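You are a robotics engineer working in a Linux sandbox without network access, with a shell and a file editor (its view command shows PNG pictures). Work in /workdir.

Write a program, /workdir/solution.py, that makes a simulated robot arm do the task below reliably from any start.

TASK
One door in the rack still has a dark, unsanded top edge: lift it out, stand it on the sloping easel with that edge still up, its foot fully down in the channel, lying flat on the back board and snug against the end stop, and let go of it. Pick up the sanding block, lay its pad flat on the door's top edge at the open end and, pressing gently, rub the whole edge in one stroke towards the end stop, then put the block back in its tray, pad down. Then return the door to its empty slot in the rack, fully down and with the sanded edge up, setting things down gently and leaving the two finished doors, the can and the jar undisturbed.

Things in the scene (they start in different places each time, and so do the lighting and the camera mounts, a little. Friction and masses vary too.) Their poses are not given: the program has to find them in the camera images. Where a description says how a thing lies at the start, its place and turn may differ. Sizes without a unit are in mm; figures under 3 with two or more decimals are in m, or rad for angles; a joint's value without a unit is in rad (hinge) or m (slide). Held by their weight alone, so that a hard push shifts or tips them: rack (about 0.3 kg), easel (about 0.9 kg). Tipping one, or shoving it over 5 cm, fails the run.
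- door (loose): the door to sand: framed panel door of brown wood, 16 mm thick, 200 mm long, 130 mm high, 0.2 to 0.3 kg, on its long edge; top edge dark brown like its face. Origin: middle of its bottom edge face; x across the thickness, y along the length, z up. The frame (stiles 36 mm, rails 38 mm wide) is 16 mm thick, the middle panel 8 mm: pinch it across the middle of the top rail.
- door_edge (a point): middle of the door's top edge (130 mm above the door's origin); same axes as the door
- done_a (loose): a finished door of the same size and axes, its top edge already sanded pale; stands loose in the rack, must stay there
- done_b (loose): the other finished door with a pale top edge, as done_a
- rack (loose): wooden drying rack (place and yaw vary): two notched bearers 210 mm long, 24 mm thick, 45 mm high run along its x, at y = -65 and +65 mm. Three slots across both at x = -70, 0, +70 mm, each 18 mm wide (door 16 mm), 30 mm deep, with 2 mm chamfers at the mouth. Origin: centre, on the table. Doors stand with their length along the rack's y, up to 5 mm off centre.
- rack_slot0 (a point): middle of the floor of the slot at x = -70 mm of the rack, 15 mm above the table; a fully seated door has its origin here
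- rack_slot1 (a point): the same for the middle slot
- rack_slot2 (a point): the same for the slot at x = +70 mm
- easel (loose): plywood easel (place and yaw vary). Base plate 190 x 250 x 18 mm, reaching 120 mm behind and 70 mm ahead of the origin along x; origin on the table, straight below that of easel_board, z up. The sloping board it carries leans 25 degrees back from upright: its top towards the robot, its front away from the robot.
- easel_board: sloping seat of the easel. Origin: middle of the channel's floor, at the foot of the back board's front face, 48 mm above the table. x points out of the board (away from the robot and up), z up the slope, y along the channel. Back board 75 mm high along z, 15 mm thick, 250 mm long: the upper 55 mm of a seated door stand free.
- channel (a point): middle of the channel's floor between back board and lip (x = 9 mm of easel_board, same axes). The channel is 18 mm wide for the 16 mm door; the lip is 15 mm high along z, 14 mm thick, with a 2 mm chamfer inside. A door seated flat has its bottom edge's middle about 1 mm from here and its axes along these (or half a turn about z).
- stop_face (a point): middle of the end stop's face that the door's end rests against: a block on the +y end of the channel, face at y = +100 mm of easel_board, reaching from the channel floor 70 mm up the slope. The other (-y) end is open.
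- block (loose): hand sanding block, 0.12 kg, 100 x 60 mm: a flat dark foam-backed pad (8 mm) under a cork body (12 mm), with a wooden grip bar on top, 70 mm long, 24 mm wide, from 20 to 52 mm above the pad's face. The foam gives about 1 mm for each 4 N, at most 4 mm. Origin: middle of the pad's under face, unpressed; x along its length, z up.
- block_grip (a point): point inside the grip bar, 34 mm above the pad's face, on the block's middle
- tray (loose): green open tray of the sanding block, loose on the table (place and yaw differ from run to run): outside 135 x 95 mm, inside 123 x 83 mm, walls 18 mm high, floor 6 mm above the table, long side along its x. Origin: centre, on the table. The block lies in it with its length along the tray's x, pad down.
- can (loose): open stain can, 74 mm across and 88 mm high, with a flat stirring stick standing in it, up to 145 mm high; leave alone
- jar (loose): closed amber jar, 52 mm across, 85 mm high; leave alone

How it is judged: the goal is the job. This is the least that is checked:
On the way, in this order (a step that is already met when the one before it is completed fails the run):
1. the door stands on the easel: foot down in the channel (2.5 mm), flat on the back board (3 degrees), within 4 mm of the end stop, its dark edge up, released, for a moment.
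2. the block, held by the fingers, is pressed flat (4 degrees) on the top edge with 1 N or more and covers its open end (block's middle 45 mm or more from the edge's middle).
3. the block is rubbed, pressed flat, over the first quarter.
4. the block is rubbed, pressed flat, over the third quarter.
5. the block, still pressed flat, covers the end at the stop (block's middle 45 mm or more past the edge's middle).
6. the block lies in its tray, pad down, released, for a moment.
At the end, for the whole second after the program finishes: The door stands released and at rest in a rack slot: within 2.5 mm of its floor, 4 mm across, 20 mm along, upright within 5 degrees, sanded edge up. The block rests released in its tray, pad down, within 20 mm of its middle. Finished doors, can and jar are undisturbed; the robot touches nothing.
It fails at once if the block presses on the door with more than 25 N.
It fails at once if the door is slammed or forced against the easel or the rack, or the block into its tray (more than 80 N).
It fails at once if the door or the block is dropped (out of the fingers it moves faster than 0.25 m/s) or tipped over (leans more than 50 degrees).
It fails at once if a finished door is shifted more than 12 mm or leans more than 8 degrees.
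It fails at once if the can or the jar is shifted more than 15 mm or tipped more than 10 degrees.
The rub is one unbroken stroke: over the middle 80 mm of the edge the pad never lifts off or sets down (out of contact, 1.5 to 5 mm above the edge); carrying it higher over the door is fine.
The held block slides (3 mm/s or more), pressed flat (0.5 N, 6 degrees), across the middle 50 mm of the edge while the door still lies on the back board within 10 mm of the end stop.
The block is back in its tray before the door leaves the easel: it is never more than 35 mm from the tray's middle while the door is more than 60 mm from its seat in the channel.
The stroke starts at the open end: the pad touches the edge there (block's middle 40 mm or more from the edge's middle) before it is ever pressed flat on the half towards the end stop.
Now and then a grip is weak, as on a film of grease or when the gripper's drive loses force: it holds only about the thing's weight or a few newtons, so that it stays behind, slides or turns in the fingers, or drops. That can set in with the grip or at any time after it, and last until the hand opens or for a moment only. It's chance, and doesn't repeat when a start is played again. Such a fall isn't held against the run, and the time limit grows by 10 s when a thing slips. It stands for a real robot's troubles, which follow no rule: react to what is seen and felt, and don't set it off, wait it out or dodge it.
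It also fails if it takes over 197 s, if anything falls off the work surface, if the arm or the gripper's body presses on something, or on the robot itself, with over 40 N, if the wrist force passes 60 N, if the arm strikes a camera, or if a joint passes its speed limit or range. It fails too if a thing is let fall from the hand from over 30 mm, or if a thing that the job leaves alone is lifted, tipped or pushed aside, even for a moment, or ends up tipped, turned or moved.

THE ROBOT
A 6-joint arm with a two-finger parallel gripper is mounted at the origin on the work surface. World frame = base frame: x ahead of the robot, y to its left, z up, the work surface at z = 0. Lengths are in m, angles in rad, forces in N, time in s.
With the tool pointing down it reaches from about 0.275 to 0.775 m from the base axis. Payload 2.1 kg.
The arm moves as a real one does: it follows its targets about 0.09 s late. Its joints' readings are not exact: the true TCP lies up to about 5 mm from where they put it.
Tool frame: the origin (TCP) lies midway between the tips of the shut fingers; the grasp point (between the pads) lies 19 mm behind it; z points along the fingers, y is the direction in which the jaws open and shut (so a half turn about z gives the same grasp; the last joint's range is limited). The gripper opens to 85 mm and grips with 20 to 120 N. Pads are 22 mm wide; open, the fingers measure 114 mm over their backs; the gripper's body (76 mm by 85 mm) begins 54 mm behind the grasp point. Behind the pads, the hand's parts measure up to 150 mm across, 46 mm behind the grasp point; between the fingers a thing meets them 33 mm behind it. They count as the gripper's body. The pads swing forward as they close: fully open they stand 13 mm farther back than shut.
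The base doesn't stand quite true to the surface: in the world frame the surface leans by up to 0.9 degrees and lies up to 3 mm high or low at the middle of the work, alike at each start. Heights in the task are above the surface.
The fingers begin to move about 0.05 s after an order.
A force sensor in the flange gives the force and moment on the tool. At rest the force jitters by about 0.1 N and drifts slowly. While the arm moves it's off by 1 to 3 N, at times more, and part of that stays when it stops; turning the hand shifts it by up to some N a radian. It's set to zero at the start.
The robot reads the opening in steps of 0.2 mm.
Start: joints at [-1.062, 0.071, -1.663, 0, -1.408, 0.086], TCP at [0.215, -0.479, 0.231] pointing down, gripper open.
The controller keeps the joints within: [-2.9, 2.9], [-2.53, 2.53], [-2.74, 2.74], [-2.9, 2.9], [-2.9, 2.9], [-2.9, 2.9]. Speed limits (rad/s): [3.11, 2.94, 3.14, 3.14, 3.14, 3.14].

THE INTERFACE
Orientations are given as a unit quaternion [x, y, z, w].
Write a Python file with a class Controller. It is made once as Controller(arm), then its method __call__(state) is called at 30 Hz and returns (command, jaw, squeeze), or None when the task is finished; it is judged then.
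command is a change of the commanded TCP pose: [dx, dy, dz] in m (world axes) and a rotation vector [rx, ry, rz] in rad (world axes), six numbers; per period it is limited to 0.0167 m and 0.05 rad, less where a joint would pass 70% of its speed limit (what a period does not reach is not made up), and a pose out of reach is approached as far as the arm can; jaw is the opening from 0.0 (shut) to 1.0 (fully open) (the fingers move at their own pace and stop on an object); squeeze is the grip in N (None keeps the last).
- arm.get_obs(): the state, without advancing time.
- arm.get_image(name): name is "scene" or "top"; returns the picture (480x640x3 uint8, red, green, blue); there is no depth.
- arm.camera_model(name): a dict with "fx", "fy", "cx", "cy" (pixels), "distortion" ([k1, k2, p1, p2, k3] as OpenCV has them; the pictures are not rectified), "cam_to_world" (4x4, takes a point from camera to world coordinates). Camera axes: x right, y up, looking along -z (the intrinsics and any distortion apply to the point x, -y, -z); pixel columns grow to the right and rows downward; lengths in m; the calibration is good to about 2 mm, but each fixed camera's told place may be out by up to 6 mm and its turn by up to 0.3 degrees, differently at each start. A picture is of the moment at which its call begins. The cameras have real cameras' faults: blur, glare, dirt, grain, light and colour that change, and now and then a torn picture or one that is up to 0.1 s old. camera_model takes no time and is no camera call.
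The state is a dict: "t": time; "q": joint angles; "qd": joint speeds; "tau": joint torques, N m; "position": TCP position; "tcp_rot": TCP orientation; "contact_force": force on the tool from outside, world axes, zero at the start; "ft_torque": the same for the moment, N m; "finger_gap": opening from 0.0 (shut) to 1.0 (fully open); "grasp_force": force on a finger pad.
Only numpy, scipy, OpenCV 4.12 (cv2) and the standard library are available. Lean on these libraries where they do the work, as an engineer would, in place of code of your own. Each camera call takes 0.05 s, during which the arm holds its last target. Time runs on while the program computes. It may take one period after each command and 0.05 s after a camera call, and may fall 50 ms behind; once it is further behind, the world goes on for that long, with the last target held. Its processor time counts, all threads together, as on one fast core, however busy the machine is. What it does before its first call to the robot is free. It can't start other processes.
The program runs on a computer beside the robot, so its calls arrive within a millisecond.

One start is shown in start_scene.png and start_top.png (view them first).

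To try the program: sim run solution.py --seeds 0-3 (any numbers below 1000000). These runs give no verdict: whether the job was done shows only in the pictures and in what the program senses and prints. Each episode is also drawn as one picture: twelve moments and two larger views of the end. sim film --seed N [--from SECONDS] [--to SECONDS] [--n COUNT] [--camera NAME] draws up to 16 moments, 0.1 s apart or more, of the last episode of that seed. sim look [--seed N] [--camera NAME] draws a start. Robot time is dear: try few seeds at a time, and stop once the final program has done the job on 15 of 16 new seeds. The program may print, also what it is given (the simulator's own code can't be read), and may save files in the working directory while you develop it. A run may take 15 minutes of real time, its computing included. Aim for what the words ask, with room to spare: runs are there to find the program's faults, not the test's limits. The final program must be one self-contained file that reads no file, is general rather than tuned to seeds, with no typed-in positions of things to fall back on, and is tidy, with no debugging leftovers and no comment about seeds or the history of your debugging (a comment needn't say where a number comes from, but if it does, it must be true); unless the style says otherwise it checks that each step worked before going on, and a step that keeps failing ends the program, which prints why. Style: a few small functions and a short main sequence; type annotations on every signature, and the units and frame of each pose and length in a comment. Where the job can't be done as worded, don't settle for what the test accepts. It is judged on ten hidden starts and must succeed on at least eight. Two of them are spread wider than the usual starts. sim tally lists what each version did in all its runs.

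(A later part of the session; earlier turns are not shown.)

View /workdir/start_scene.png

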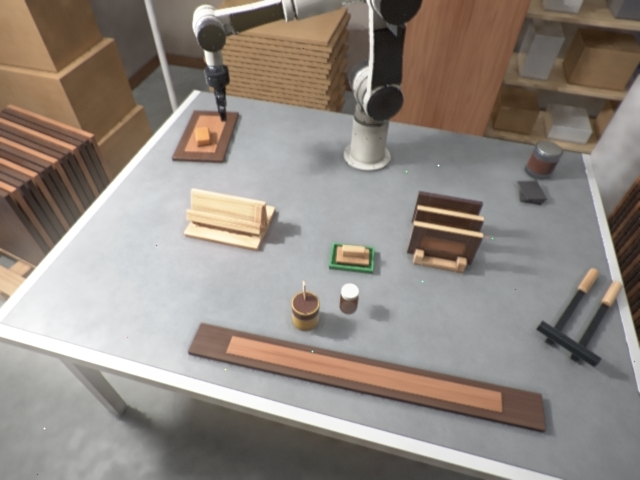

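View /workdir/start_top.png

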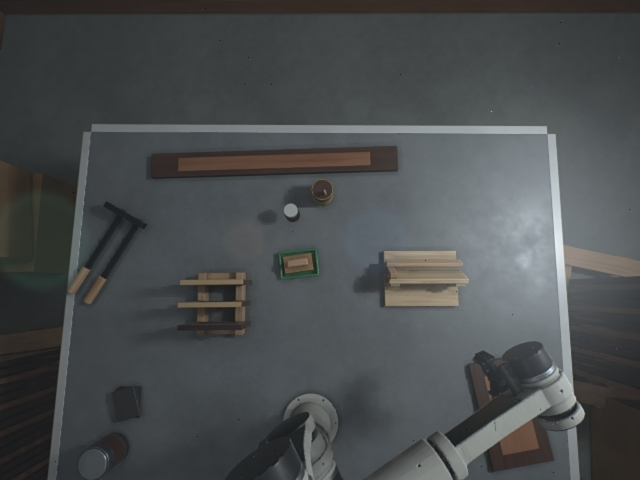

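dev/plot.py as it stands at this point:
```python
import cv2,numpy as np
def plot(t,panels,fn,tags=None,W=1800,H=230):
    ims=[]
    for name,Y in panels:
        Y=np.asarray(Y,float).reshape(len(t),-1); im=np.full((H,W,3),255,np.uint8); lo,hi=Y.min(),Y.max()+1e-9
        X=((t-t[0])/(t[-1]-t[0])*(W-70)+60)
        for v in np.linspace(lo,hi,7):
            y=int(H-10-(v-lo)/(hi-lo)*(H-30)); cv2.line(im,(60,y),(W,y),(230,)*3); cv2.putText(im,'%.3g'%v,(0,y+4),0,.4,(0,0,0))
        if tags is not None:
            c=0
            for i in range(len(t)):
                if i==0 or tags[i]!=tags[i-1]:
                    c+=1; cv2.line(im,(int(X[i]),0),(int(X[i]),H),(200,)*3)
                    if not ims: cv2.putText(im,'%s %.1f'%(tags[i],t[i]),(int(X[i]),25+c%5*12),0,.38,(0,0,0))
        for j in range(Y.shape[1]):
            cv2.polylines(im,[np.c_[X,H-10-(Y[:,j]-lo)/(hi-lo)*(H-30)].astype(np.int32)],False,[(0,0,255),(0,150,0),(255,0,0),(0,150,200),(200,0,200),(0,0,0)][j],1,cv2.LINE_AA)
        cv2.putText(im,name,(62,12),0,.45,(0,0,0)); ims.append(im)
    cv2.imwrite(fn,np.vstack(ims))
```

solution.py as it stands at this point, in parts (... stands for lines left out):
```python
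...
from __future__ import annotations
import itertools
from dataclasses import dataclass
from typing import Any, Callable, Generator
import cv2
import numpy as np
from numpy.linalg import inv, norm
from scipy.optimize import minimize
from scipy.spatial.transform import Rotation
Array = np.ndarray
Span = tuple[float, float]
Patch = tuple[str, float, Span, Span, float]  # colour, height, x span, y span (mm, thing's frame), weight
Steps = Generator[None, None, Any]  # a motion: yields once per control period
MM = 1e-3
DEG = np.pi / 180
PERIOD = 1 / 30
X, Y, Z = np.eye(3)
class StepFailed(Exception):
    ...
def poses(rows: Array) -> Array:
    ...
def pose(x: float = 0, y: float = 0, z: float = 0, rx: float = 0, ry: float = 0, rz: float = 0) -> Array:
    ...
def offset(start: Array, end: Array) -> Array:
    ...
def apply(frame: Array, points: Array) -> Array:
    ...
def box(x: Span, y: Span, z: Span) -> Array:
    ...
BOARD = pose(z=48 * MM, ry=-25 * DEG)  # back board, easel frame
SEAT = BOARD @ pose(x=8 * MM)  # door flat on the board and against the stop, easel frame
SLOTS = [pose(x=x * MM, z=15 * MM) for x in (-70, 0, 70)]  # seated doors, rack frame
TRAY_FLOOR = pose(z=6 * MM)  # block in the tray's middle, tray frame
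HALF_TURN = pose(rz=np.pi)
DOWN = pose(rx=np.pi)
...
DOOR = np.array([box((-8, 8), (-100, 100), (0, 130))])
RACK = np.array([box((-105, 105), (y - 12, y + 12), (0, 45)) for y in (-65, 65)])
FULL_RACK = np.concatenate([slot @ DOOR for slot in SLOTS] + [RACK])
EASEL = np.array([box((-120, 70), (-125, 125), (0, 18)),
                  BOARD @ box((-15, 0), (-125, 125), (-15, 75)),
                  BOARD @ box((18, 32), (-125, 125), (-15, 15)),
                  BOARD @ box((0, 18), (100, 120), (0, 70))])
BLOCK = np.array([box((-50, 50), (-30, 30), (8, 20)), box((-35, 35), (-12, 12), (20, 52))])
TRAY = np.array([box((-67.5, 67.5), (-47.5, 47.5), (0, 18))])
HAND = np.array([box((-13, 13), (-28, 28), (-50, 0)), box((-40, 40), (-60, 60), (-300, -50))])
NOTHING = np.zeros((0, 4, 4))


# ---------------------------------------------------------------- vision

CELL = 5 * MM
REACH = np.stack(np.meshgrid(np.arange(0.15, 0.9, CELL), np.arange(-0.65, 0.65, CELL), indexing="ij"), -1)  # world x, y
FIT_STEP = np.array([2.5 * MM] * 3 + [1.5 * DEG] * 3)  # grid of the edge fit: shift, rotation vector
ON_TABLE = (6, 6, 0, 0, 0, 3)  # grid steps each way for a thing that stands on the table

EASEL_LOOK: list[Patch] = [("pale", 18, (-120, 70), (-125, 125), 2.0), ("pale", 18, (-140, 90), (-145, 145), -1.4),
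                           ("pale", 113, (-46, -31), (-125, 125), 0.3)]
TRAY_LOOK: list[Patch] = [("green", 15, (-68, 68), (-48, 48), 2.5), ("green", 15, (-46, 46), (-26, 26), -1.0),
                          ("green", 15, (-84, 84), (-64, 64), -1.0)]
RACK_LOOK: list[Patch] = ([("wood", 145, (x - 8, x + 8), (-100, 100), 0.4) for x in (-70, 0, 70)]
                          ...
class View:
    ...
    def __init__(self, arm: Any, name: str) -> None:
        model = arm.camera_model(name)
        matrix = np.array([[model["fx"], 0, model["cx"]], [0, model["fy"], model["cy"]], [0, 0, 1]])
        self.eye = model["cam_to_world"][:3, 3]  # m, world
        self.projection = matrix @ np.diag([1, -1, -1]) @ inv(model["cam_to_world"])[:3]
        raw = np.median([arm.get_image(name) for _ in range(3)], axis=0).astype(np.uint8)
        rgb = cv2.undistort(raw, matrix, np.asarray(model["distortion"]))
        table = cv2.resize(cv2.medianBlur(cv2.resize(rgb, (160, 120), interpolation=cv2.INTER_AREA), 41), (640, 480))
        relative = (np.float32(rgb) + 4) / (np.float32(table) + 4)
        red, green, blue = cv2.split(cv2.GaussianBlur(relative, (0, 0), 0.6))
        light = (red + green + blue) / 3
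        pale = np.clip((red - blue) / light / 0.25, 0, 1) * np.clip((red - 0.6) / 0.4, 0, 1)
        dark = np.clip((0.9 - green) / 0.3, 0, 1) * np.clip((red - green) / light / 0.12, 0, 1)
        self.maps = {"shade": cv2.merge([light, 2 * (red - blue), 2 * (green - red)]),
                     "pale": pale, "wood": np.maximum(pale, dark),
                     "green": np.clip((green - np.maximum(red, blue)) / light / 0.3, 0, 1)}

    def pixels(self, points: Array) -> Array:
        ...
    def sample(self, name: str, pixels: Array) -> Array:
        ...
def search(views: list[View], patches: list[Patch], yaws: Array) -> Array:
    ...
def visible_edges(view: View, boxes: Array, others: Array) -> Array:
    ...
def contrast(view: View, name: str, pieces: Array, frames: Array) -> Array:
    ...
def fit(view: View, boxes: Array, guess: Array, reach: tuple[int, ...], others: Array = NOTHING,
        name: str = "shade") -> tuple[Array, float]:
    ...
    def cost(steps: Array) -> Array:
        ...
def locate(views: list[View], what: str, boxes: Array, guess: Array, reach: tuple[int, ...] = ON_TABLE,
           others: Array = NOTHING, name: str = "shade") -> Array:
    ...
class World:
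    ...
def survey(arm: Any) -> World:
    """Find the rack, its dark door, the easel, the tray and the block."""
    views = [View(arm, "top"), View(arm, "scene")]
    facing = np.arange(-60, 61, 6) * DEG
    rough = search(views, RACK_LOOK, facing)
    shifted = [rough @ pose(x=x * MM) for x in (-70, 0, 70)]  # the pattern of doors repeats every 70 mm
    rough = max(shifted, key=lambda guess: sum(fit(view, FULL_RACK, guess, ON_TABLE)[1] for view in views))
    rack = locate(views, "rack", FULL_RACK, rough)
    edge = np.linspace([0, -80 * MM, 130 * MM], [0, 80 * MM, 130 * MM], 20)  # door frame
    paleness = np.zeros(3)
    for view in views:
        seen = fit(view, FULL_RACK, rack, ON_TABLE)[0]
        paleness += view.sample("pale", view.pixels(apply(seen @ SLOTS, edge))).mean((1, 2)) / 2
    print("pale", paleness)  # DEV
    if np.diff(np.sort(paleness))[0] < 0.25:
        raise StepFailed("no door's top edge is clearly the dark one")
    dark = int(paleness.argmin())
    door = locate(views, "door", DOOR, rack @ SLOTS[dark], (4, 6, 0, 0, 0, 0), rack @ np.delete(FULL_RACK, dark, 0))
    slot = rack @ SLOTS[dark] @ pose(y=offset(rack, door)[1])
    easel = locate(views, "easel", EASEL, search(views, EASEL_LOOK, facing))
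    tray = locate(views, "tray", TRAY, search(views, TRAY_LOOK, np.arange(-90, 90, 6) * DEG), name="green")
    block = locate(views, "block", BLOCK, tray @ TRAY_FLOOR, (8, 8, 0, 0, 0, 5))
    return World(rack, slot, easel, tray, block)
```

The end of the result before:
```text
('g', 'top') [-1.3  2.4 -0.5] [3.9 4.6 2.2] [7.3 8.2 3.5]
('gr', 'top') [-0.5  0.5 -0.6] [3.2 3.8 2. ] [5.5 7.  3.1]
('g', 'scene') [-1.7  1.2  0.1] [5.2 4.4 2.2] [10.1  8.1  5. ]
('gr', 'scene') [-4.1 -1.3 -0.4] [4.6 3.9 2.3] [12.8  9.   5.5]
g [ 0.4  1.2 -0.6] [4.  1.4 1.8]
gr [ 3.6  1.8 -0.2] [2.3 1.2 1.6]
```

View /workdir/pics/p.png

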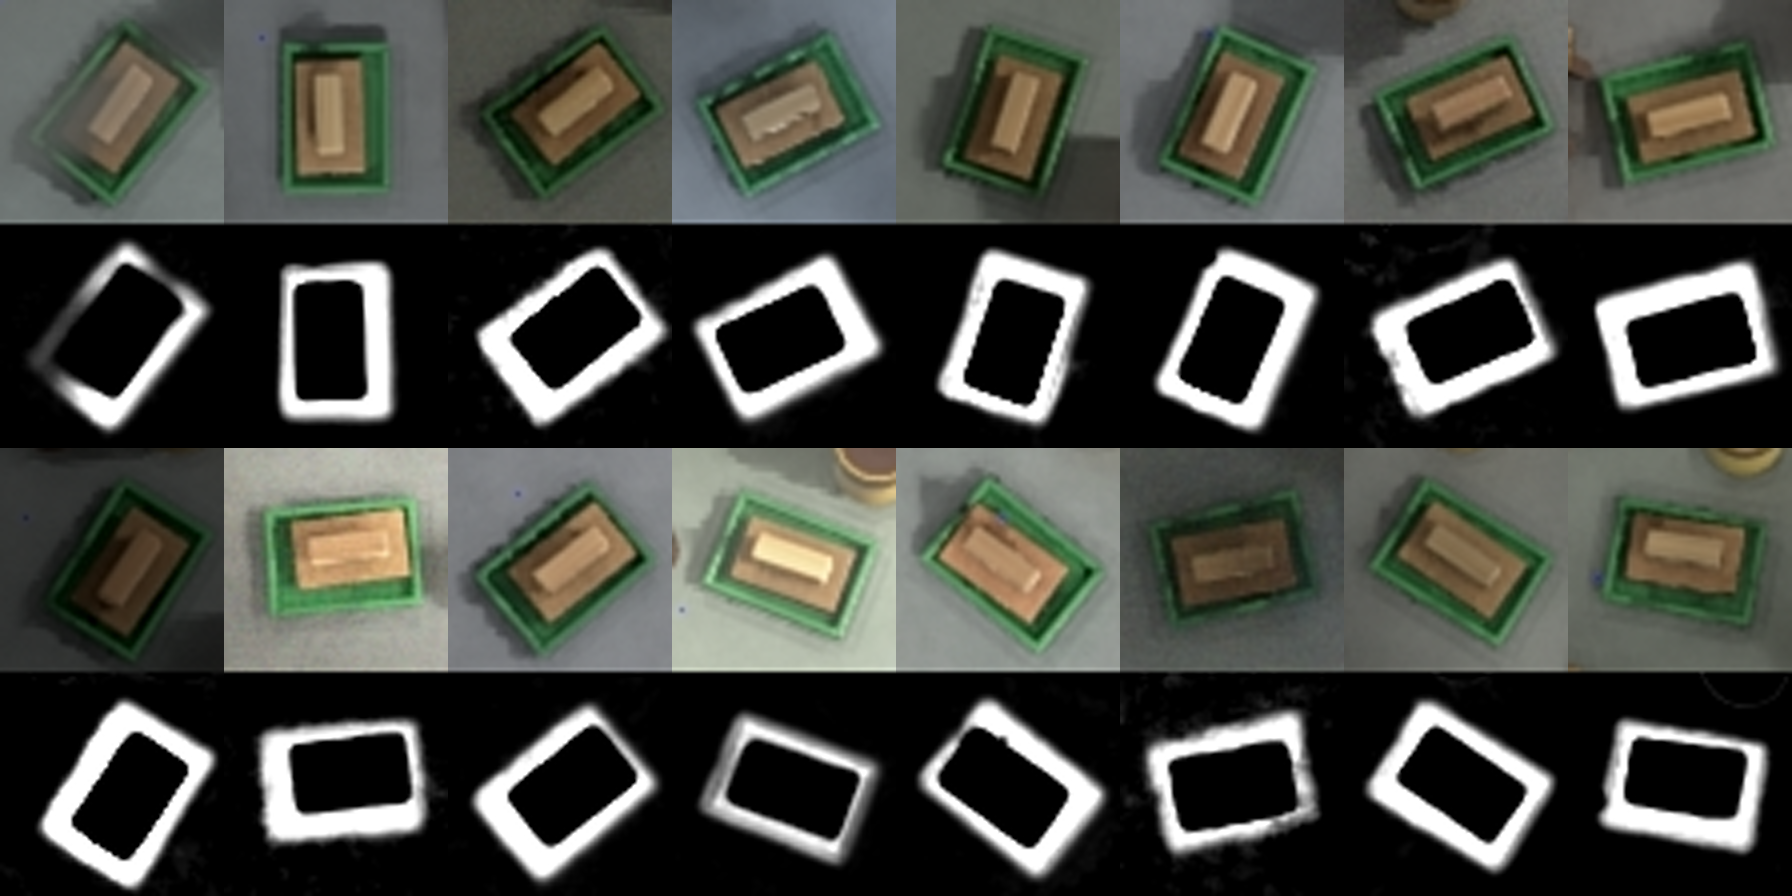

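```bash
cd /workdir; python3 - <<'E'
s=open('dev/part1.py').read()
s=s.replace('''green - np.maximum(red, blue)) / light / 0.3, 0, 1)}''','''green - np.maximum(red, blue)) / light / 0.3, 0, 1),
                     "filled green": cv2.morphologyEx(np.clip(green - red, 0, 1), cv2.MORPH_CLOSE, DISC)}''')
s=s.replace('name="green")','name="filled green")')
s=s.replace('''ON_TABLE = (6''','''DISC = cv2.getStructuringElement(cv2.MORPH_ELLIPSE, (35, 35))  # pixels; fills the tray's outline
ON_TABLE = (6''')
s=s.replace("< 0.22 or","< 0.15 or")
open('dev/part1.py','w').write(s)
E
cat > dev/part2.py <<'E'


# ---------------------------------------------------------------- motion

FULL_OPENING = 85 * MM
SQUEEZE = 60.0  # N
LEVER = 0.25  # m, from the force sensor to where things are touched, along the tool
LAG = 0.13  # s, from a command to the reading of its effect
CARRY_HEIGHT = 0.29  # m, TCP height at which a carried door clears everything


class Robot:
    """The arm's latest state and what it is told to do."""

    def __init__(self, arm: Any) -> None:
        self.arm = arm
        self.state = arm.get_obs()
        self.target = self.sent = self.tcp()  # TCP pose wanted, and the one last commanded
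        self.opening = FULL_OPENING  # m, commanded
        self.zero = np.zeros(6)  # force (N) and moment (N m) that count as no contact, world axes

    def tcp(self) -> Array:
        """TCP pose as the joints give it."""
        return pose(*self.state["position"], *Rotation.from_quat(self.state["tcp_rot"]).as_rotvec())

    def gap(self) -> float:
        """Opening between the pads (m)."""
        return self.state["finger_gap"] * FULL_OPENING

    def wrench(self) -> Array:
        """Force (N) and moment (N m) on the tool since the last tare, world axes."""
        return np.r_[self.state["contact_force"], self.state["ft_torque"]] - self.zero

    def felt(self) -> Array:
        """Contact force (N) and twist about z (N m), tool axes; sideways force from the quieter moments."""
        force, moment = self.wrench().reshape(2, 3) @ self.target[:3, :3]
        return np.array([moment[1] / LEVER, -moment[0] / LEVER, force[2], moment[2]])

    def command(self) -> tuple[Array, float, float]:
        """This period's order: change of TCP pose (m, rad, world axes), jaw, squeeze (N)."""
        change = offset(self.sent, self.target).reshape(2, 3) @ self.sent[:3, :3].T
        self.sent = self.target
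        return change.ravel(), self.opening / FULL_OPENING, SQUEEZE


def wait(seconds: float) -> Steps:
    """Hold still."""
    for _ in range(round(seconds / PERIOD)):
        yield


def tare(robot: Robot) -> Steps:
    """Let the arm settle and take the sensor's reading as its zero."""
    yield from wait(0.2)
    readings = []
    for _ in range(6):
        yield
        readings.append(robot.wrench())
    robot.zero = robot.zero + np.mean(readings, axis=0)


def polar(tcp: Array) -> Array:
    """A TCP pose as radius (m), bearing, height (m), and z-y-x turns (rad) from pointing down along the radius."""
    bearing = np.arctan2(tcp[1, 3], tcp[0, 3])
    turns = Rotation.from_matrix((pose(rz=-bearing) @ tcp @ DOWN)[:3, :3]).as_euler("ZYX")
    return np.r_[norm(tcp[:2, 3]), bearing, tcp[2, 3], turns]


def move(robot: Robot, goal: Array, speed: float = 0.25) -> Steps:
    """Move the TCP smoothly through free space, round the base, at a mean speed (m/s); stop if it hits something."""
    start, end = polar(robot.target), polar(goal)
    turn = max(norm(end[3:] - start[3:]), norm(offset(robot.target, goal)[3:]))
    seconds = max(norm(goal[:3, 3] - robot.target[:3, 3]) / speed, turn / 0.8) + 0.35
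    before = robot.wrench()
    for share in (1 - np.cos(np.linspace(0, np.pi, round(seconds / PERIOD) + 1)[1:])) / 2:
        radius, bearing, height, *turns = start + share * (end - start)
        robot.target = pose(rz=bearing) @ pose(radius, 0, height, *Rotation.from_euler("ZYX", turns).as_rotvec()) @ DOWN
        yield
        if norm((robot.wrench() - before)[:3]) > 15:
            robot.target = robot.tcp()
            raise StepFailed("the hand ran into something")


def travel(robot: Robot, goal: Array) -> Steps:
    """Go up to the carrying height, over, and down to a TCP pose."""
    for tcp in (robot.target, goal):
        rise = max(0, CARRY_HEIGHT - tcp[2, 3])
        if rise > 15 * MM or tcp is goal:
            yield from move(robot, pose(z=rise) @ tcp)
    if rise > 0:
        yield from move(robot, goal)


def give(robot: Robot, lean: float = 0) -> None:
    """Yield for one period to force across the jaws and to twist; lean (N) is the force to keep along tool y."""
    _, across, _, twist = robot.felt()
    across -= lean
    speed = np.clip(1.5 * MM * (across - np.clip(across, -0.2, 0.2)), -4 * MM, 4 * MM)
    spin = np.clip(0.1 * (twist - np.clip(twist, -0.04, 0.04)), -DEG, DEG)
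    robot.target = robot.target @ pose(y=speed * PERIOD, rz=spin * PERIOD)


def press(robot: Robot, direction: Array, distance: float, speed: float, force: float, lean: float = 0) -> Steps:
    """Creep along a world direction (m, m/s), yielding sideways, until something firmly resists with a force (N).

    Returns whether that happened within the distance.
    """
    start, track, forces = robot.target[:3, 3], [], []
    while (robot.target[:3, 3] - start) @ direction < distance:
        resistance = -robot.felt()[:3] @ robot.target[:3, :3].T @ direction
        track.append(robot.state["position"] @ direction)
        forces.append(resistance)
        if len(track) > 12 and track[-1] - track[-13] < 0.3 * MM and np.median(forces[-12:]) > force / 2:
            return True
        if resistance < force / 2:
            advance = (speed if max(forces[-8:]) < force / 2 else 1.5 * MM) * PERIOD
        elif max(forces[-9:-1], default=force) < force / 2:
            advance = -0.7 * speed * LAG  # first touch: take back most of what the arm has yet to follow
        else:
            advance = 0.3 * MM * (force - resistance) * PERIOD
        robot.target = pose(*advance * direction) @ robot.target
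        give(robot, lean)
        yield
    return False


def grip(robot: Robot, width: float) -> Steps:
    """Close slowly on a thing of a width (m), letting it centre the hand so that it is not pushed about."""
    yield from tare(robot)
    for _ in range(round(8 / PERIOD)):
        if abs(robot.felt()[1]) < 1.5:
            robot.opening -= (14 * MM if robot.opening > width + 4 * MM else 4 * MM) * PERIOD
        if robot.opening < width - 2 * MM:
            break
        give(robot)
        yield
    robot.opening = 0
    for _ in range(round(0.5 / PERIOD)):
        give(robot)
        yield
    check_held(robot, width)


def check_held(robot: Robot, width: float) -> None:
    """Fail unless the fingers are on a thing of this width (m)."""
    if abs(robot.gap() - width) > 3 * MM:
        raise StepFailed(f"the fingers are {robot.gap() / MM:.1f} mm apart on a thing {width / MM:.0f} mm wide")


def release(robot: Robot, opening: float) -> Steps:
    """Ease the fingers off to an opening (m), so that the thing settles, and draw the hand back along itself."""
    held = robot.gap()
    for robot.opening in np.linspace(held - MM, held + 3 * MM, 18):
        yield
    robot.opening = opening
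    yield from wait(0.35)
    yield from move(robot, robot.target @ pose(z=-60 * MM), 0.12)


# ---------------------------------------------------------------- the job

DOOR_WIDTH, BAR_WIDTH = 16 * MM, 24 * MM
DOOR_GRIP = pose(z=97 * MM, rz=np.pi / 2) @ DOWN  # TCP, door frame: pads across the top rail
BLOCK_GRIP = pose(z=27 * MM) @ DOWN  # TCP, block frame: fingertips a little above the cork
OPEN = 44 * MM  # opening that fits between the doors and leaves room round the rail or the bar
STROKE = 66 * MM  # the block's middle goes from this far before the edge's middle to this far past it
RUB_FORCE = 4.5  # N
RUB_SPEED = 25 * MM  # m/s


def easier_grip(grip_pose: Array, places: list[Array]) -> Array:
    """Of a grip (TCP, thing's frame) and its half turn, the one that turns the wrist least at the thing's places."""
    return min((grip_pose, grip_pose @ HALF_TURN),
               key=lambda tcp: max(abs(polar(place @ tcp @ pose(z=-0.3))[3] - 0.1) for place in places))


def pick(robot: Robot, thing: Array, grip_pose: Array, width: float, clear: float) -> Steps:
    """Grip a thing at its pose and lift it a height (m) along its z. Returns its pose as the fingers found it."""
    robot.opening = OPEN
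    yield from travel(robot, thing @ pose(z=60 * MM) @ grip_pose)
    yield from move(robot, thing @ grip_pose, 0.08)
    yield from grip(robot, width)
    found = robot.target @ inv(grip_pose)
    yield from move(robot, found @ pose(z=clear) @ grip_pose, 0.05)
    check_held(robot, width)
    return found


def stand_on_easel(robot: Robot, seat: Array, grip_pose: Array) -> Steps:
    """Feel the held door onto the back board, down the channel and up to the stop. Returns its pose there."""
    out, along, up = seat[:3, :3].T
    yield from travel(robot, seat @ pose(14 * MM, -20 * MM, 130 * MM) @ grip_pose)
    View(robot.arm, "scene")  # DEV
    yield from move(robot, seat @ pose(14 * MM, -20 * MM, 28 * MM) @ grip_pose, 0.1)
    yield from tare(robot)
    lean = 1.0 * np.sign(robot.target[:3, 1] @ out)
    if not (yield from press(robot, -out, 30 * MM, 6 * MM, 2.0, lean)):
        raise StepFailed("the back board is not where it was seen")
    print("board", offset(seat, robot.tcp() @ inv(grip_pose)) * [1e3, 1e3, 1e3, 57, 57, 57])  # DEV
    yield from press(robot, -up, 18 * MM, 12 * MM, 4.0, lean)
    touched = yield from press(robot, -up, 30 * MM, 5 * MM, 4.0, lean)
    print("floor", offset(seat, robot.tcp() @ inv(grip_pose)) * [1e3, 1e3, 1e3, 57, 57, 57])  # DEV
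    if not touched or offset(seat, robot.tcp() @ inv(grip_pose))[2] > 8 * MM:
        raise StepFailed("the door does not go down into the channel")
    yield from move(robot, pose(*1.5 * MM * up + 0.6 * MM * out) @ robot.target)
    yield from tare(robot)
    if not (yield from press(robot, along, 40 * MM, 7 * MM, 2.5)):
        raise StepFailed("the door does not reach the end stop")
    print("stop", offset(seat, robot.tcp() @ inv(grip_pose)) * [1e3, 1e3, 1e3, 57, 57, 57])  # DEV
    yield from press(robot, -up, 8 * MM, 3 * MM, 4.0, lean)
    print("seat", offset(seat, robot.tcp() @ inv(grip_pose)) * [1e3, 1e3, 1e3, 57, 57, 57])  # DEV
    return robot.tcp() @ inv(grip_pose)


def rub(robot: Robot, seat: Array, grip_pose: Array) -> Steps:
    """Lay the held block on the seated door's top edge at the open end and rub it to the stop's end."""
    edge = seat @ pose(z=130 * MM, rz=np.pi / 2)  # block on the edge's middle; its x points at the stop
    along, _, up = edge[:3, :3].T
    yield from travel(robot, edge @ pose(x=-STROKE, z=50 * MM) @ grip_pose)
    View(robot.arm, "scene")  # DEV
    yield from move(robot, edge @ pose(x=-STROKE, z=12 * MM) @ grip_pose, 0.08)
    yield from tare(robot)
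    if not (yield from press(robot, -up, 30 * MM, 6 * MM, RUB_FORCE)):
        raise StepFailed("the pad does not meet the door's edge")
    print("edge", offset(edge, robot.tcp() @ inv(grip_pose)) * [1e3, 1e3, 1e3, 57, 57, 57])  # DEV
    ramp = np.linspace(0, 1, 10)
    speeds = np.r_[np.zeros(10), ramp, np.ones(round(2 * STROKE / RUB_SPEED / PERIOD) - len(ramp)), ramp[::-1], np.zeros(10)]
    for speed in RUB_SPEED * speeds:
        lift = 0.7 * MM * (robot.wrench()[:3] @ up - RUB_FORCE)
        robot.target = pose(*(speed * along + lift * up) * PERIOD) @ robot.target
        yield
    View(robot.arm, "scene")  # DEV
    yield from move(robot, pose(*50 * MM * up) @ robot.target, 0.08)


def set_down(robot: Robot, place: Array, grip_pose: Array, depth: float) -> Steps:
    """Lower the held thing to its place, which lies a depth (m) below a rim."""
    yield from travel(robot, place @ pose(z=depth + 40 * MM) @ grip_pose)
    View(robot.arm, "scene")  # DEV
    yield from move(robot, place @ pose(z=depth + 8 * MM) @ grip_pose, 0.08)
    yield from tare(robot)
    down = -place[:3, 2]
    yield from press(robot, down, depth + 2 * MM, 10 * MM, 4.0)
    touched = yield from press(robot, down, 20 * MM, 4 * MM, 4.0)
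    print("down", offset(place, robot.tcp() @ inv(grip_pose)) * [1e3, 1e3, 1e3, 57, 57, 57])  # DEV
    if not touched or offset(place, robot.tcp() @ inv(grip_pose))[2] > 7 * MM:
        raise StepFailed("it does not go fully down")


def job(robot: Robot) -> Steps:
    """The main sequence."""
    world = survey(robot.arm)
    seat = world.easel @ SEAT
    door_grip = easier_grip(DOOR_GRIP, [world.slot, seat])
    slot = yield from pick(robot, world.slot, door_grip, DOOR_WIDTH, 45 * MM)
    print("slot", offset(world.slot, slot) * [1e3, 1e3, 1e3, 57, 57, 57])  # DEV
    seat = yield from stand_on_easel(robot, seat, door_grip)
    yield from release(robot, OPEN)
    View(robot.arm, "scene")  # DEV
    block_grip = easier_grip(BLOCK_GRIP, [world.block])
    found = yield from pick(robot, world.block, block_grip, BAR_WIDTH, 25 * MM)
    print("block", offset(world.block, found) * [1e3, 1e3, 1e3, 57, 57, 57])  # DEV
    yield from rub(robot, seat, easier_grip(BLOCK_GRIP, [seat @ pose(rz=np.pi / 2)]))
    yield from set_down(robot, found @ inv(world.block) @ world.tray @ TRAY_FLOOR, block_grip, 12 * MM)
    yield from release(robot, OPEN)
    View(robot.arm, "scene")  # DEV
    found = yield from pick(robot, seat, door_grip, DOOR_WIDTH, 90 * MM)
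    print("door", offset(seat, found) * [1e3, 1e3, 1e3, 57, 57, 57])  # DEV
    yield from set_down(robot, slot, door_grip, 30 * MM)
    yield from release(robot, OPEN)
    View(robot.arm, "scene")  # DEV


class Controller:
    """Runs the job one control period at a time."""

    def __init__(self, arm: Any) -> None:
        self.robot = Robot(arm)
        self.steps = job(self.robot)

    def __call__(self, state: dict[str, Any]) -> tuple[Array, float, float] | None:
        self.robot.state = state
        try:
            next(self.steps)
        except StopIteration:
            print("Done.")
            return None
        except StepFailed as failure:
            print(f"Giving up: {failure}.")
            return None
        return self.robot.command()
E
cat > dev/logtail.py <<'E'


# ---- development logging
import pickle, os
np.set_printoptions(precision=1, suppress=True, linewidth=200)
class _Arm:
    def __init__(s, a): s.a=a; s.ims=[]; s.t=0; s.tcp=None
    def get_obs(s): return s.a.get_obs()
    def camera_model(s,n): return s.a.camera_model(n)
    def get_image(s,n):
        im=s.a.get_image(n); s.ims.append((s.t,n,im,s.tcp)); return im
_Base=Controller
class Controller(_Base):
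    def __init__(s, arm):
        s.a=_Arm(arm); super().__init__(s.a); s.log=[]; s.id='%d_%d'%(os.getpid(),int(abs(arm.camera_model('top')['cam_to_world'][0,3])*1e5)); s.n=0
        s.f=open('/workdir/data/run_%s.pkl'%s.id,'wb'); print('log',s.id)
        pickle.dump({n:arm.camera_model(n) for n in('top','scene')},s.f)
    def __call__(s, st):
        s.a.t=st['t']; s.a.tcp=(st['position'],st['tcp_rot'])
        out=super().__call__(st); g=s.steps; tag=[]
        while g is not None and hasattr(g,'gi_code'): tag.append(g.gi_code.co_name); g=g.gi_yieldfrom
        r=s.robot
        pickle.dump(dict(st,tag=tag,target=r.target,felt=r.felt(),opening=r.opening,ims=s.a.ims),s.f); s.a.ims=[]; s.f.flush()
        return out
E
cat > dev/mk.sh <<'E'
cd /workdir; cat dev/part1.py dev/part2.py dev/logtail.py > dev/devsol.py; cat dev/part1.py dev/part2.py | grep -v '# DEV$' > solution.py
E
cat > dev/pl.py <<'E'
import pickle,sys,glob; sys.path.insert(0,'/workdir/dev')
from plot import *
def load(id):
    f=open(glob.glob('/workdir/data/run_%s*.pkl'%id)[0],'rb'); cams=pickle.load(f); L=[]
    try:
        while 1: L.append(pickle.load(f))
    except Exception: pass
    return cams,L
if __name__=='__main__':
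    cams,L=load(sys.argv[1])
    if len(sys.argv)>2: L=[l for l in L if float(sys.argv[2])<=l['t']<=float(sys.argv[3])]
    g=lambda k:np.array([l[k] for l in L]); tg=[[x for x in l['tag'] if x!='wait'][-1] if l['tag'] else '' for l in L]
    P=g('position')*1e3
    plot(g('t'),[('felt',g('felt')[:,:3].clip(-15,15)),('twist',g('felt')[:,3]),('F',g('contact_force').clip(-20,20)),('pos',P-P[-1]),('gap,opening,gf',np.c_[g('finger_gap')*85,g('opening')*1e3,g('grasp_force')])],sys.argv[4] if len(sys.argv)>4 else '/workdir/pics/p.png',tg)
E
sh dev/mk.sh; time sim run dev/devsol.py --seeds 0
```

```text
seed 0: ran (94.47 s, 2.5 s of it while the program computed)
  peaks (forces smoothed over 0.04 s; joint_speed as a share of its limit): {'wrist_N': 6.12, 'joint_speed': 0.36}
  printed:
    log 10540_42045
    rack [493.  269.8   0. ] [-14.2  -1.9   0.    0.    0.   -0.6] 0.46 0.5
    pale [0.1 1.  1. ]
    door [406.8 284.3  15. ] [3.8 5.5 0.  0.  0.  0. ] 0.35 0.47
    easel [ 640.9 -306.     0. ] [-12.8  -2.6   0.    0.    0.    0. ] 0.51 0.35
    tray [538.4 -56.3   0. ] [ -9.9 -11.8   0.    0.    0.   -1.6] 0.27 0.21
    block [542.4 -58.4   6. ] [-10.3  -5.6   0.    0.    0.   -2.1] 0.53 0.48
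    slot [-0.1 -0.   0.  -0.  -0.   0.1]
    board [  1.1 -20.2  28.4   0.   -0.   -0.1]
    floor [  1.3 -20.    4.1   0.   -0.   -0.2]
    stop [ 1.8 -5.   5.9  0.  -0.  -0.1]
    seat [ 1.2 -4.6  3.9  0.1 -0.  -0.2]
    block [ 0. -0.  0. -0.  0. -0.]
    edge [-66.3  -0.4  -1.8  -0.    0.1   0. ]
    down [ 0.2 -0.1  0.2  0.  -0.   0. ]
    door [-0.1 -0.  -0.   0.  -0.   0.1]
    down [ 0.2 -0.   1.1  0.1 -0.   0. ]
    Done.
seed 0 drawn, picture: /workdir/pics/film_19_0.png
1 run

real	2m17.336s
user	0m0.049s
sys	0m0.013s
```

View /workdir/pics/film_19_0.png

```bash
cd /workdir; python3 dev/pl.py 10540 3 42 pics/p.png; python3 dev/pl.py 10540 42 95 pics/p2.png
```

View /workdir/pics/p.png

View /workdir/pics/p2.png

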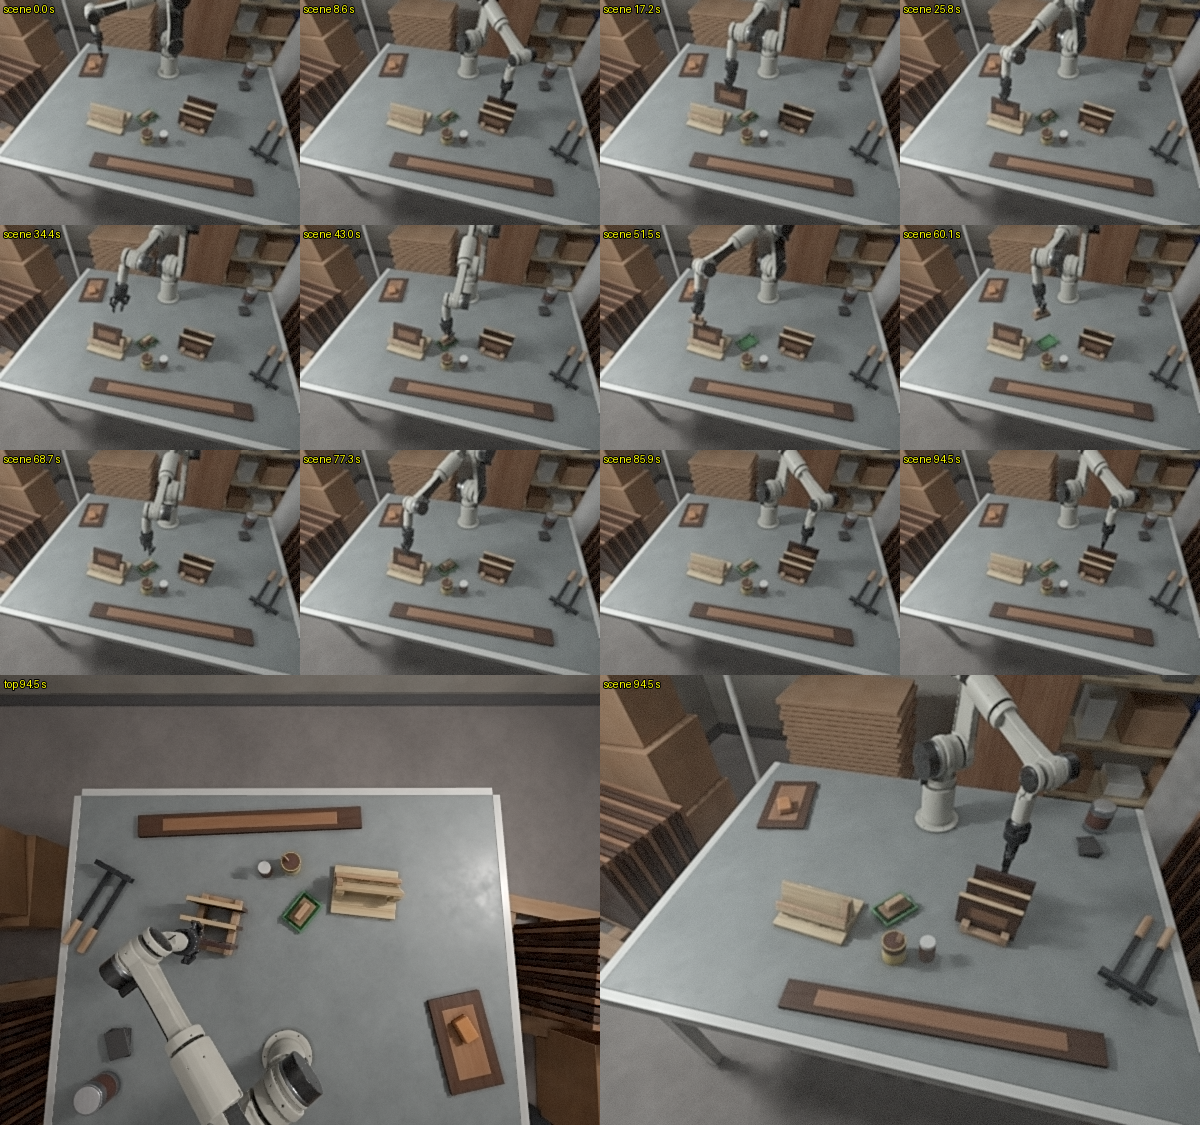

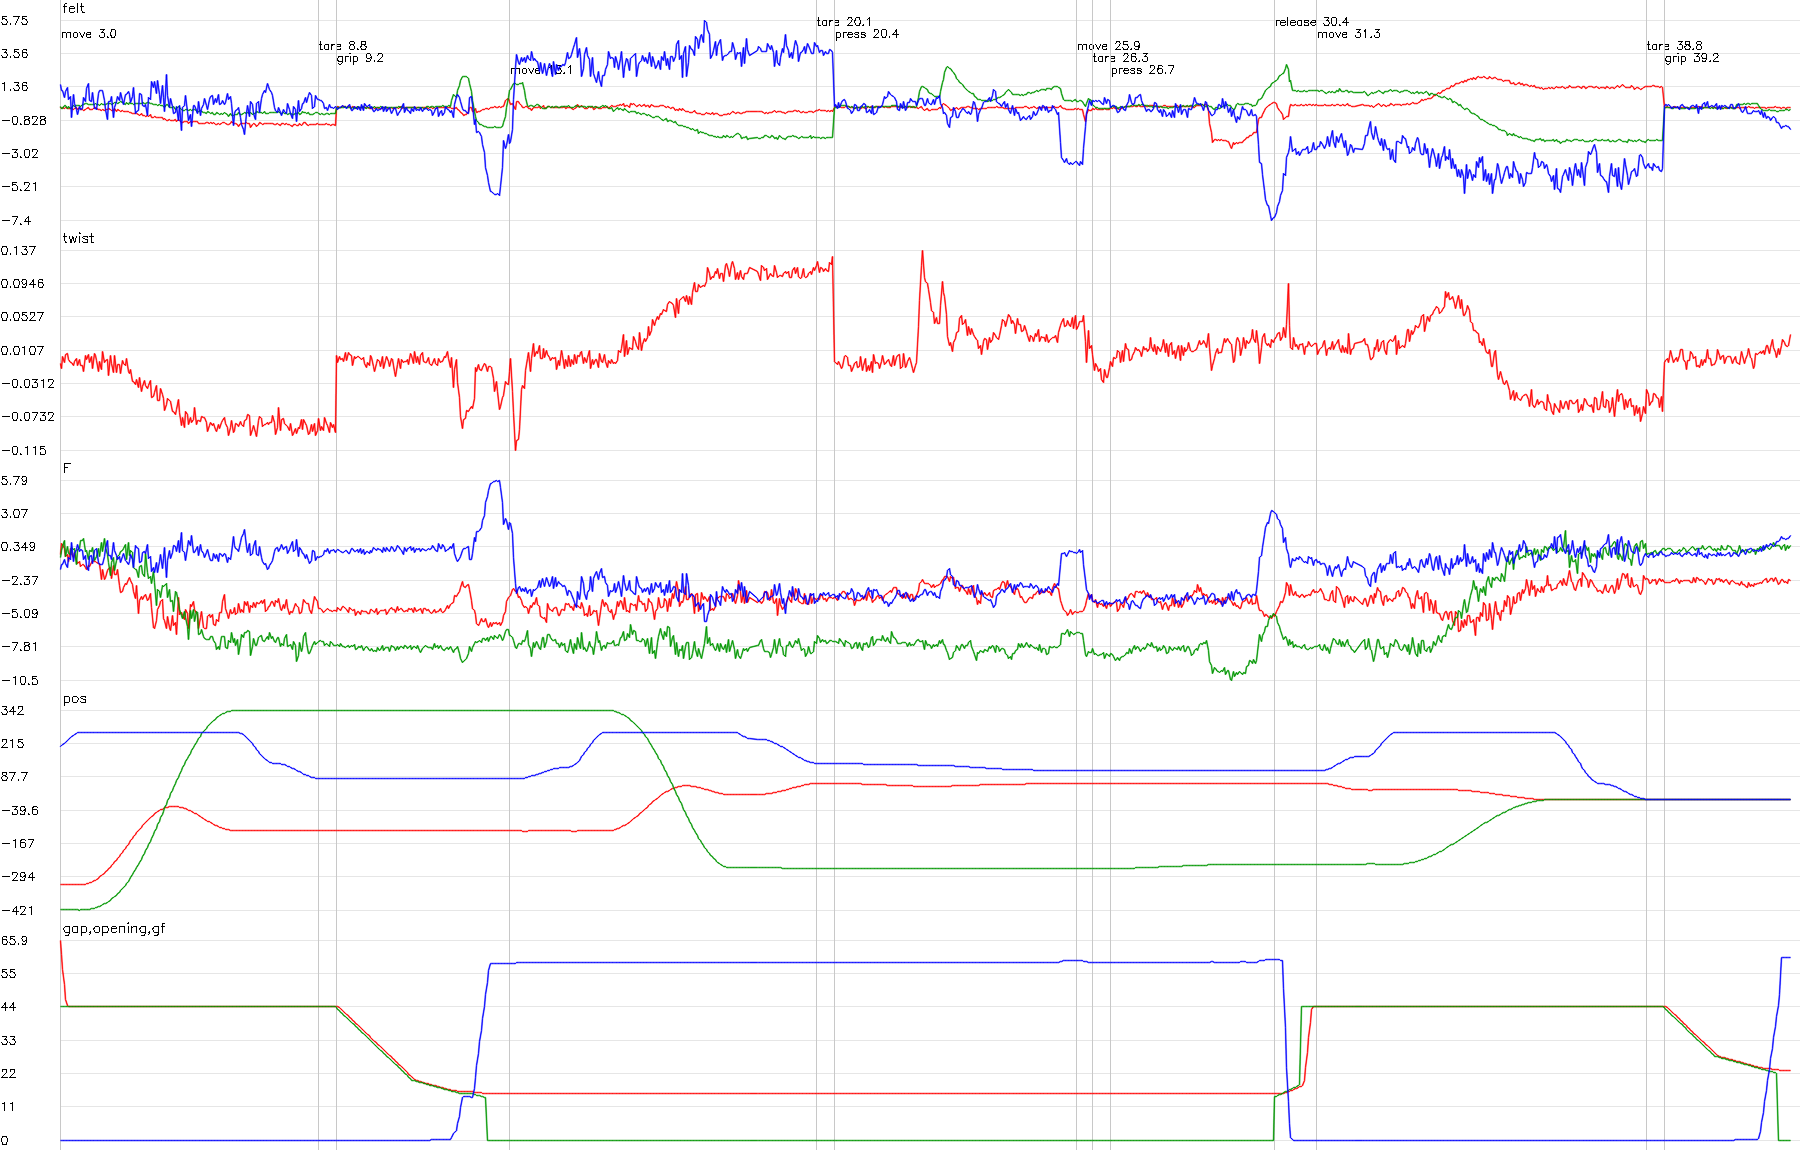

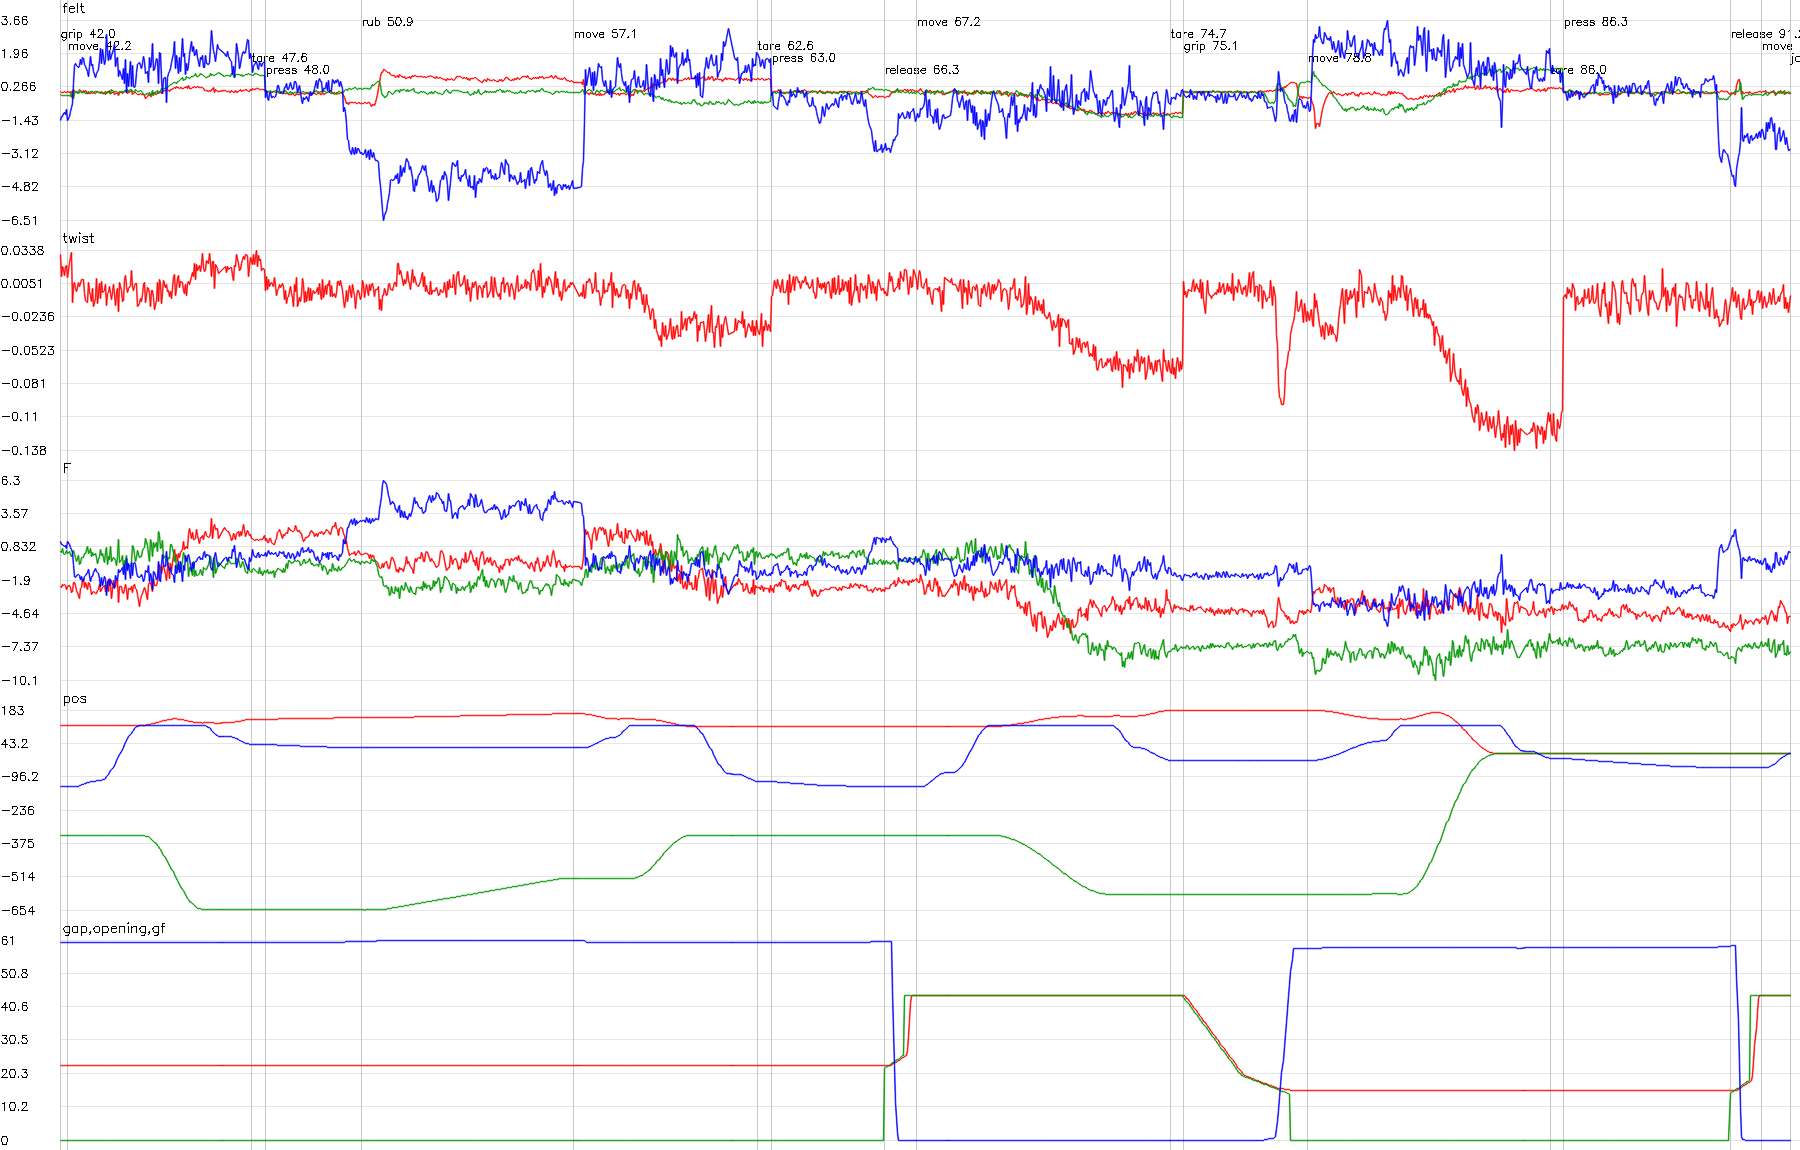

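```bash
cd /workdir; time sim run dev/devsol.py --seeds 1-4
```

```text
seed 1: ran (94.19 s, 2.06 s of it while the program computed)
  peaks (forces smoothed over 0.04 s; joint_speed as a share of its limit): {'wrist_N': 4.3, 'joint_speed': 0.35}
  printed:
    log 12970_40286
    rack [500.9 209.6   0. ] [10.1 -9.6  0.   0.   0.   0. ] 0.53 0.46
    pale [1. 0. 1.]
    door [501.2 210.3  15. ] [ 9.  -9.7  0.   0.   0.   0. ] 0.37 0.39
    easel [ 630.5 -241.7    0. ] [12.6 -4.7  0.   0.   0.  -0.2] 0.57 0.36
    tray [566.   -0.2   0. ] [11.5 -7.6  0.   0.   0.  -1.4] 0.38 0.22
    block [566.1   4.8   6. ] [14.6 -7.4  0.   0.   0.   2.9] 0.75 0.51
    slot [ 0.1  0.  -0.   0.  -0.  -0. ]
    board [  2.8 -20.1  28.4   0.   -0.   -0. ]
    floor [  3.1 -20.    2.    0.   -0.    0. ]
    stop [ 2.9 -2.6  3.8  0.  -0.   0. ]
    seat [ 2.6 -2.6  2.2  0.1  0.  -0.1]
    block [-0.  -0.9  0.  -0.  -0.  -0. ]
    edge [-66.2  -0.2  -0.5   0.    0.    0. ]
    down [ 0.1 -0.2  0.4 -0.  -0.   0. ]
    door [-0.  -0.   0.  -0.  -0.  -0.1]
    down [ 0.1 -0.1  1.1  0.1 -0.   0. ]
    Done.
seed 2: ran (95.75 s, 1.85 s of it while the program computed)
  peaks (forces smoothed over 0.04 s; joint_speed as a share of its limit): {'wrist_N': 5.83, 'joint_speed': 0.37}
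  printed:
    log 12971_41427
    rack [531.4 342.4   0. ] [-3.7  1.4  0.   0.   0.  -0.3] 0.6 0.53
    pale [1.  0.2 1. ]
    door [531.3 341.4  15. ] [-4.1  1.4  0.   0.   0.   0. ] 0.42 0.43
    easel [ 661. -232.    0.] [-3.4  8.3  0.   0.   0.   0.1] 0.59 0.44
    tray [515.8  31.9   0. ] [-5.1  1.6  0.   0.   0.  -1.5] 0.35 0.24
    block [521.4  29.2   6. ] [-5.8  3.1  0.   0.   0.   0.5] 0.73 0.53
    slot [-1. -0.  0. -0. -0.  0.]
    board [ -2.7 -20.2  28.5   0.   -0.   -0.1]
    floor [ -2.7 -20.    5.7   0.1   0.   -0.3]
    stop [-2.6 -0.1  7.4  0.  -0.  -0.3]
    seat [-2.7 -0.1  5.6  0.1  0.  -0.4]
    block [-0.  -0.2 -0.  -0.   0.   0. ]
    edge [-66.2  -0.1  -0.5   0.    0.    0. ]
    down [ 0.3 -0.  -0.1  0.  -0.1  0. ]
    door [-1.  0.  0.  0. -0.  0.]
    down [-0.3 -0.1  1.7  0.  -0.   0. ]
    Done.
seed 3: ran (15.17 s, 1.93 s of it while the program computed)
  peaks (forces smoothed over 0.04 s; joint_speed as a share of its limit): {'wrist_N': 4.16, 'joint_speed': 0.23}
  printed:
    log 12967_42729
    rack [427.1 325.    0. ] [ 5.7  1.9  0.   0.   0.  -0.1] 0.59 0.5
    pale [1.  1.  0.1]
    door [497.  327.8  15. ] [ 4.2  2.3  0.   0.   0.  -0. ] 0.47 0.41
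    easel [ 661.1 -201.1    0. ] [2.3 4.7 0.  0.  0.  0.2] 0.52 0.44
    tray [543.1  53.    0. ] [ 2.2  4.2  0.   0.   0.  -0.2] 0.34 0.27
    block [542.7  57.3   6. ] [5.1 4.8 0.  0.  0.  0.7] 0.69 0.52
    Giving up: the fingers are 0.0 mm apart on a thing 16 mm wide.
seed 4: ran (94.56 s, 2.11 s of it while the program computed)
  peaks (forces smoothed over 0.04 s; joint_speed as a share of its limit): {'wrist_N': 5.89, 'joint_speed': 0.37}
  printed:
    log 12968_40390
    rack [527.5 201.9   0. ] [-2.1  1.   0.   0.   0.   0.3] 0.56 0.53
    pale [0.1 1.  1. ]
    door [457.6 213.7  15. ] [0.5 0.8 0.  0.  0.  0. ] 0.42 0.48
    easel [ 517.9 -311.4    0. ] [ 1.7 -0.5  0.   0.   0.   0.4] 0.51 0.35
    tray [590.3 -73.6   0. ] [-0.4 -1.6  0.   0.   0.   0.8] 0.3 0.22
    block [586.2 -72.7   6. ] [ 0.7  0.7  0.   0.   0.  -0.5] 0.67 0.5
    slot [ 3.7  0.   0.   0.  -0.  -0. ]
    board [  5.3 -20.2  28.5   0.   -0.1  -0.1]
    floor [  5.7 -20.    3.4   0.1   0.   -0.1]
    stop [ 5.7 -1.   5.1  0.  -0.  -0.1]
    seat [ 5.4 -1.   3.2  0.1 -0.  -0.2]
    block [-0. -0. -0. -0. -0. -0.]
    edge [-66.3  -0.3  -4.3   0.    0.1   0. ]
    down [ 0.2 -0.2  0.1 -0.  -0.   0. ]
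    door [-0.5  0.   0.   0.  -0.   0. ]
    down [ 1.3 -0.1 12.1  0.  -0.  -0.2]
    Giving up: it does not go fully down.
seed 1 drawn, picture: /workdir/pics/film_23_1.png
seed 2 drawn, picture: /workdir/pics/film_23_2.png
seed 3 drawn, picture: /workdir/pics/film_23_3.png
seed 4 drawn, picture: /workdir/pics/film_23_4.png
4 run

real	2m1.967s
user	0m0.036s
sys	0m0.004s
```

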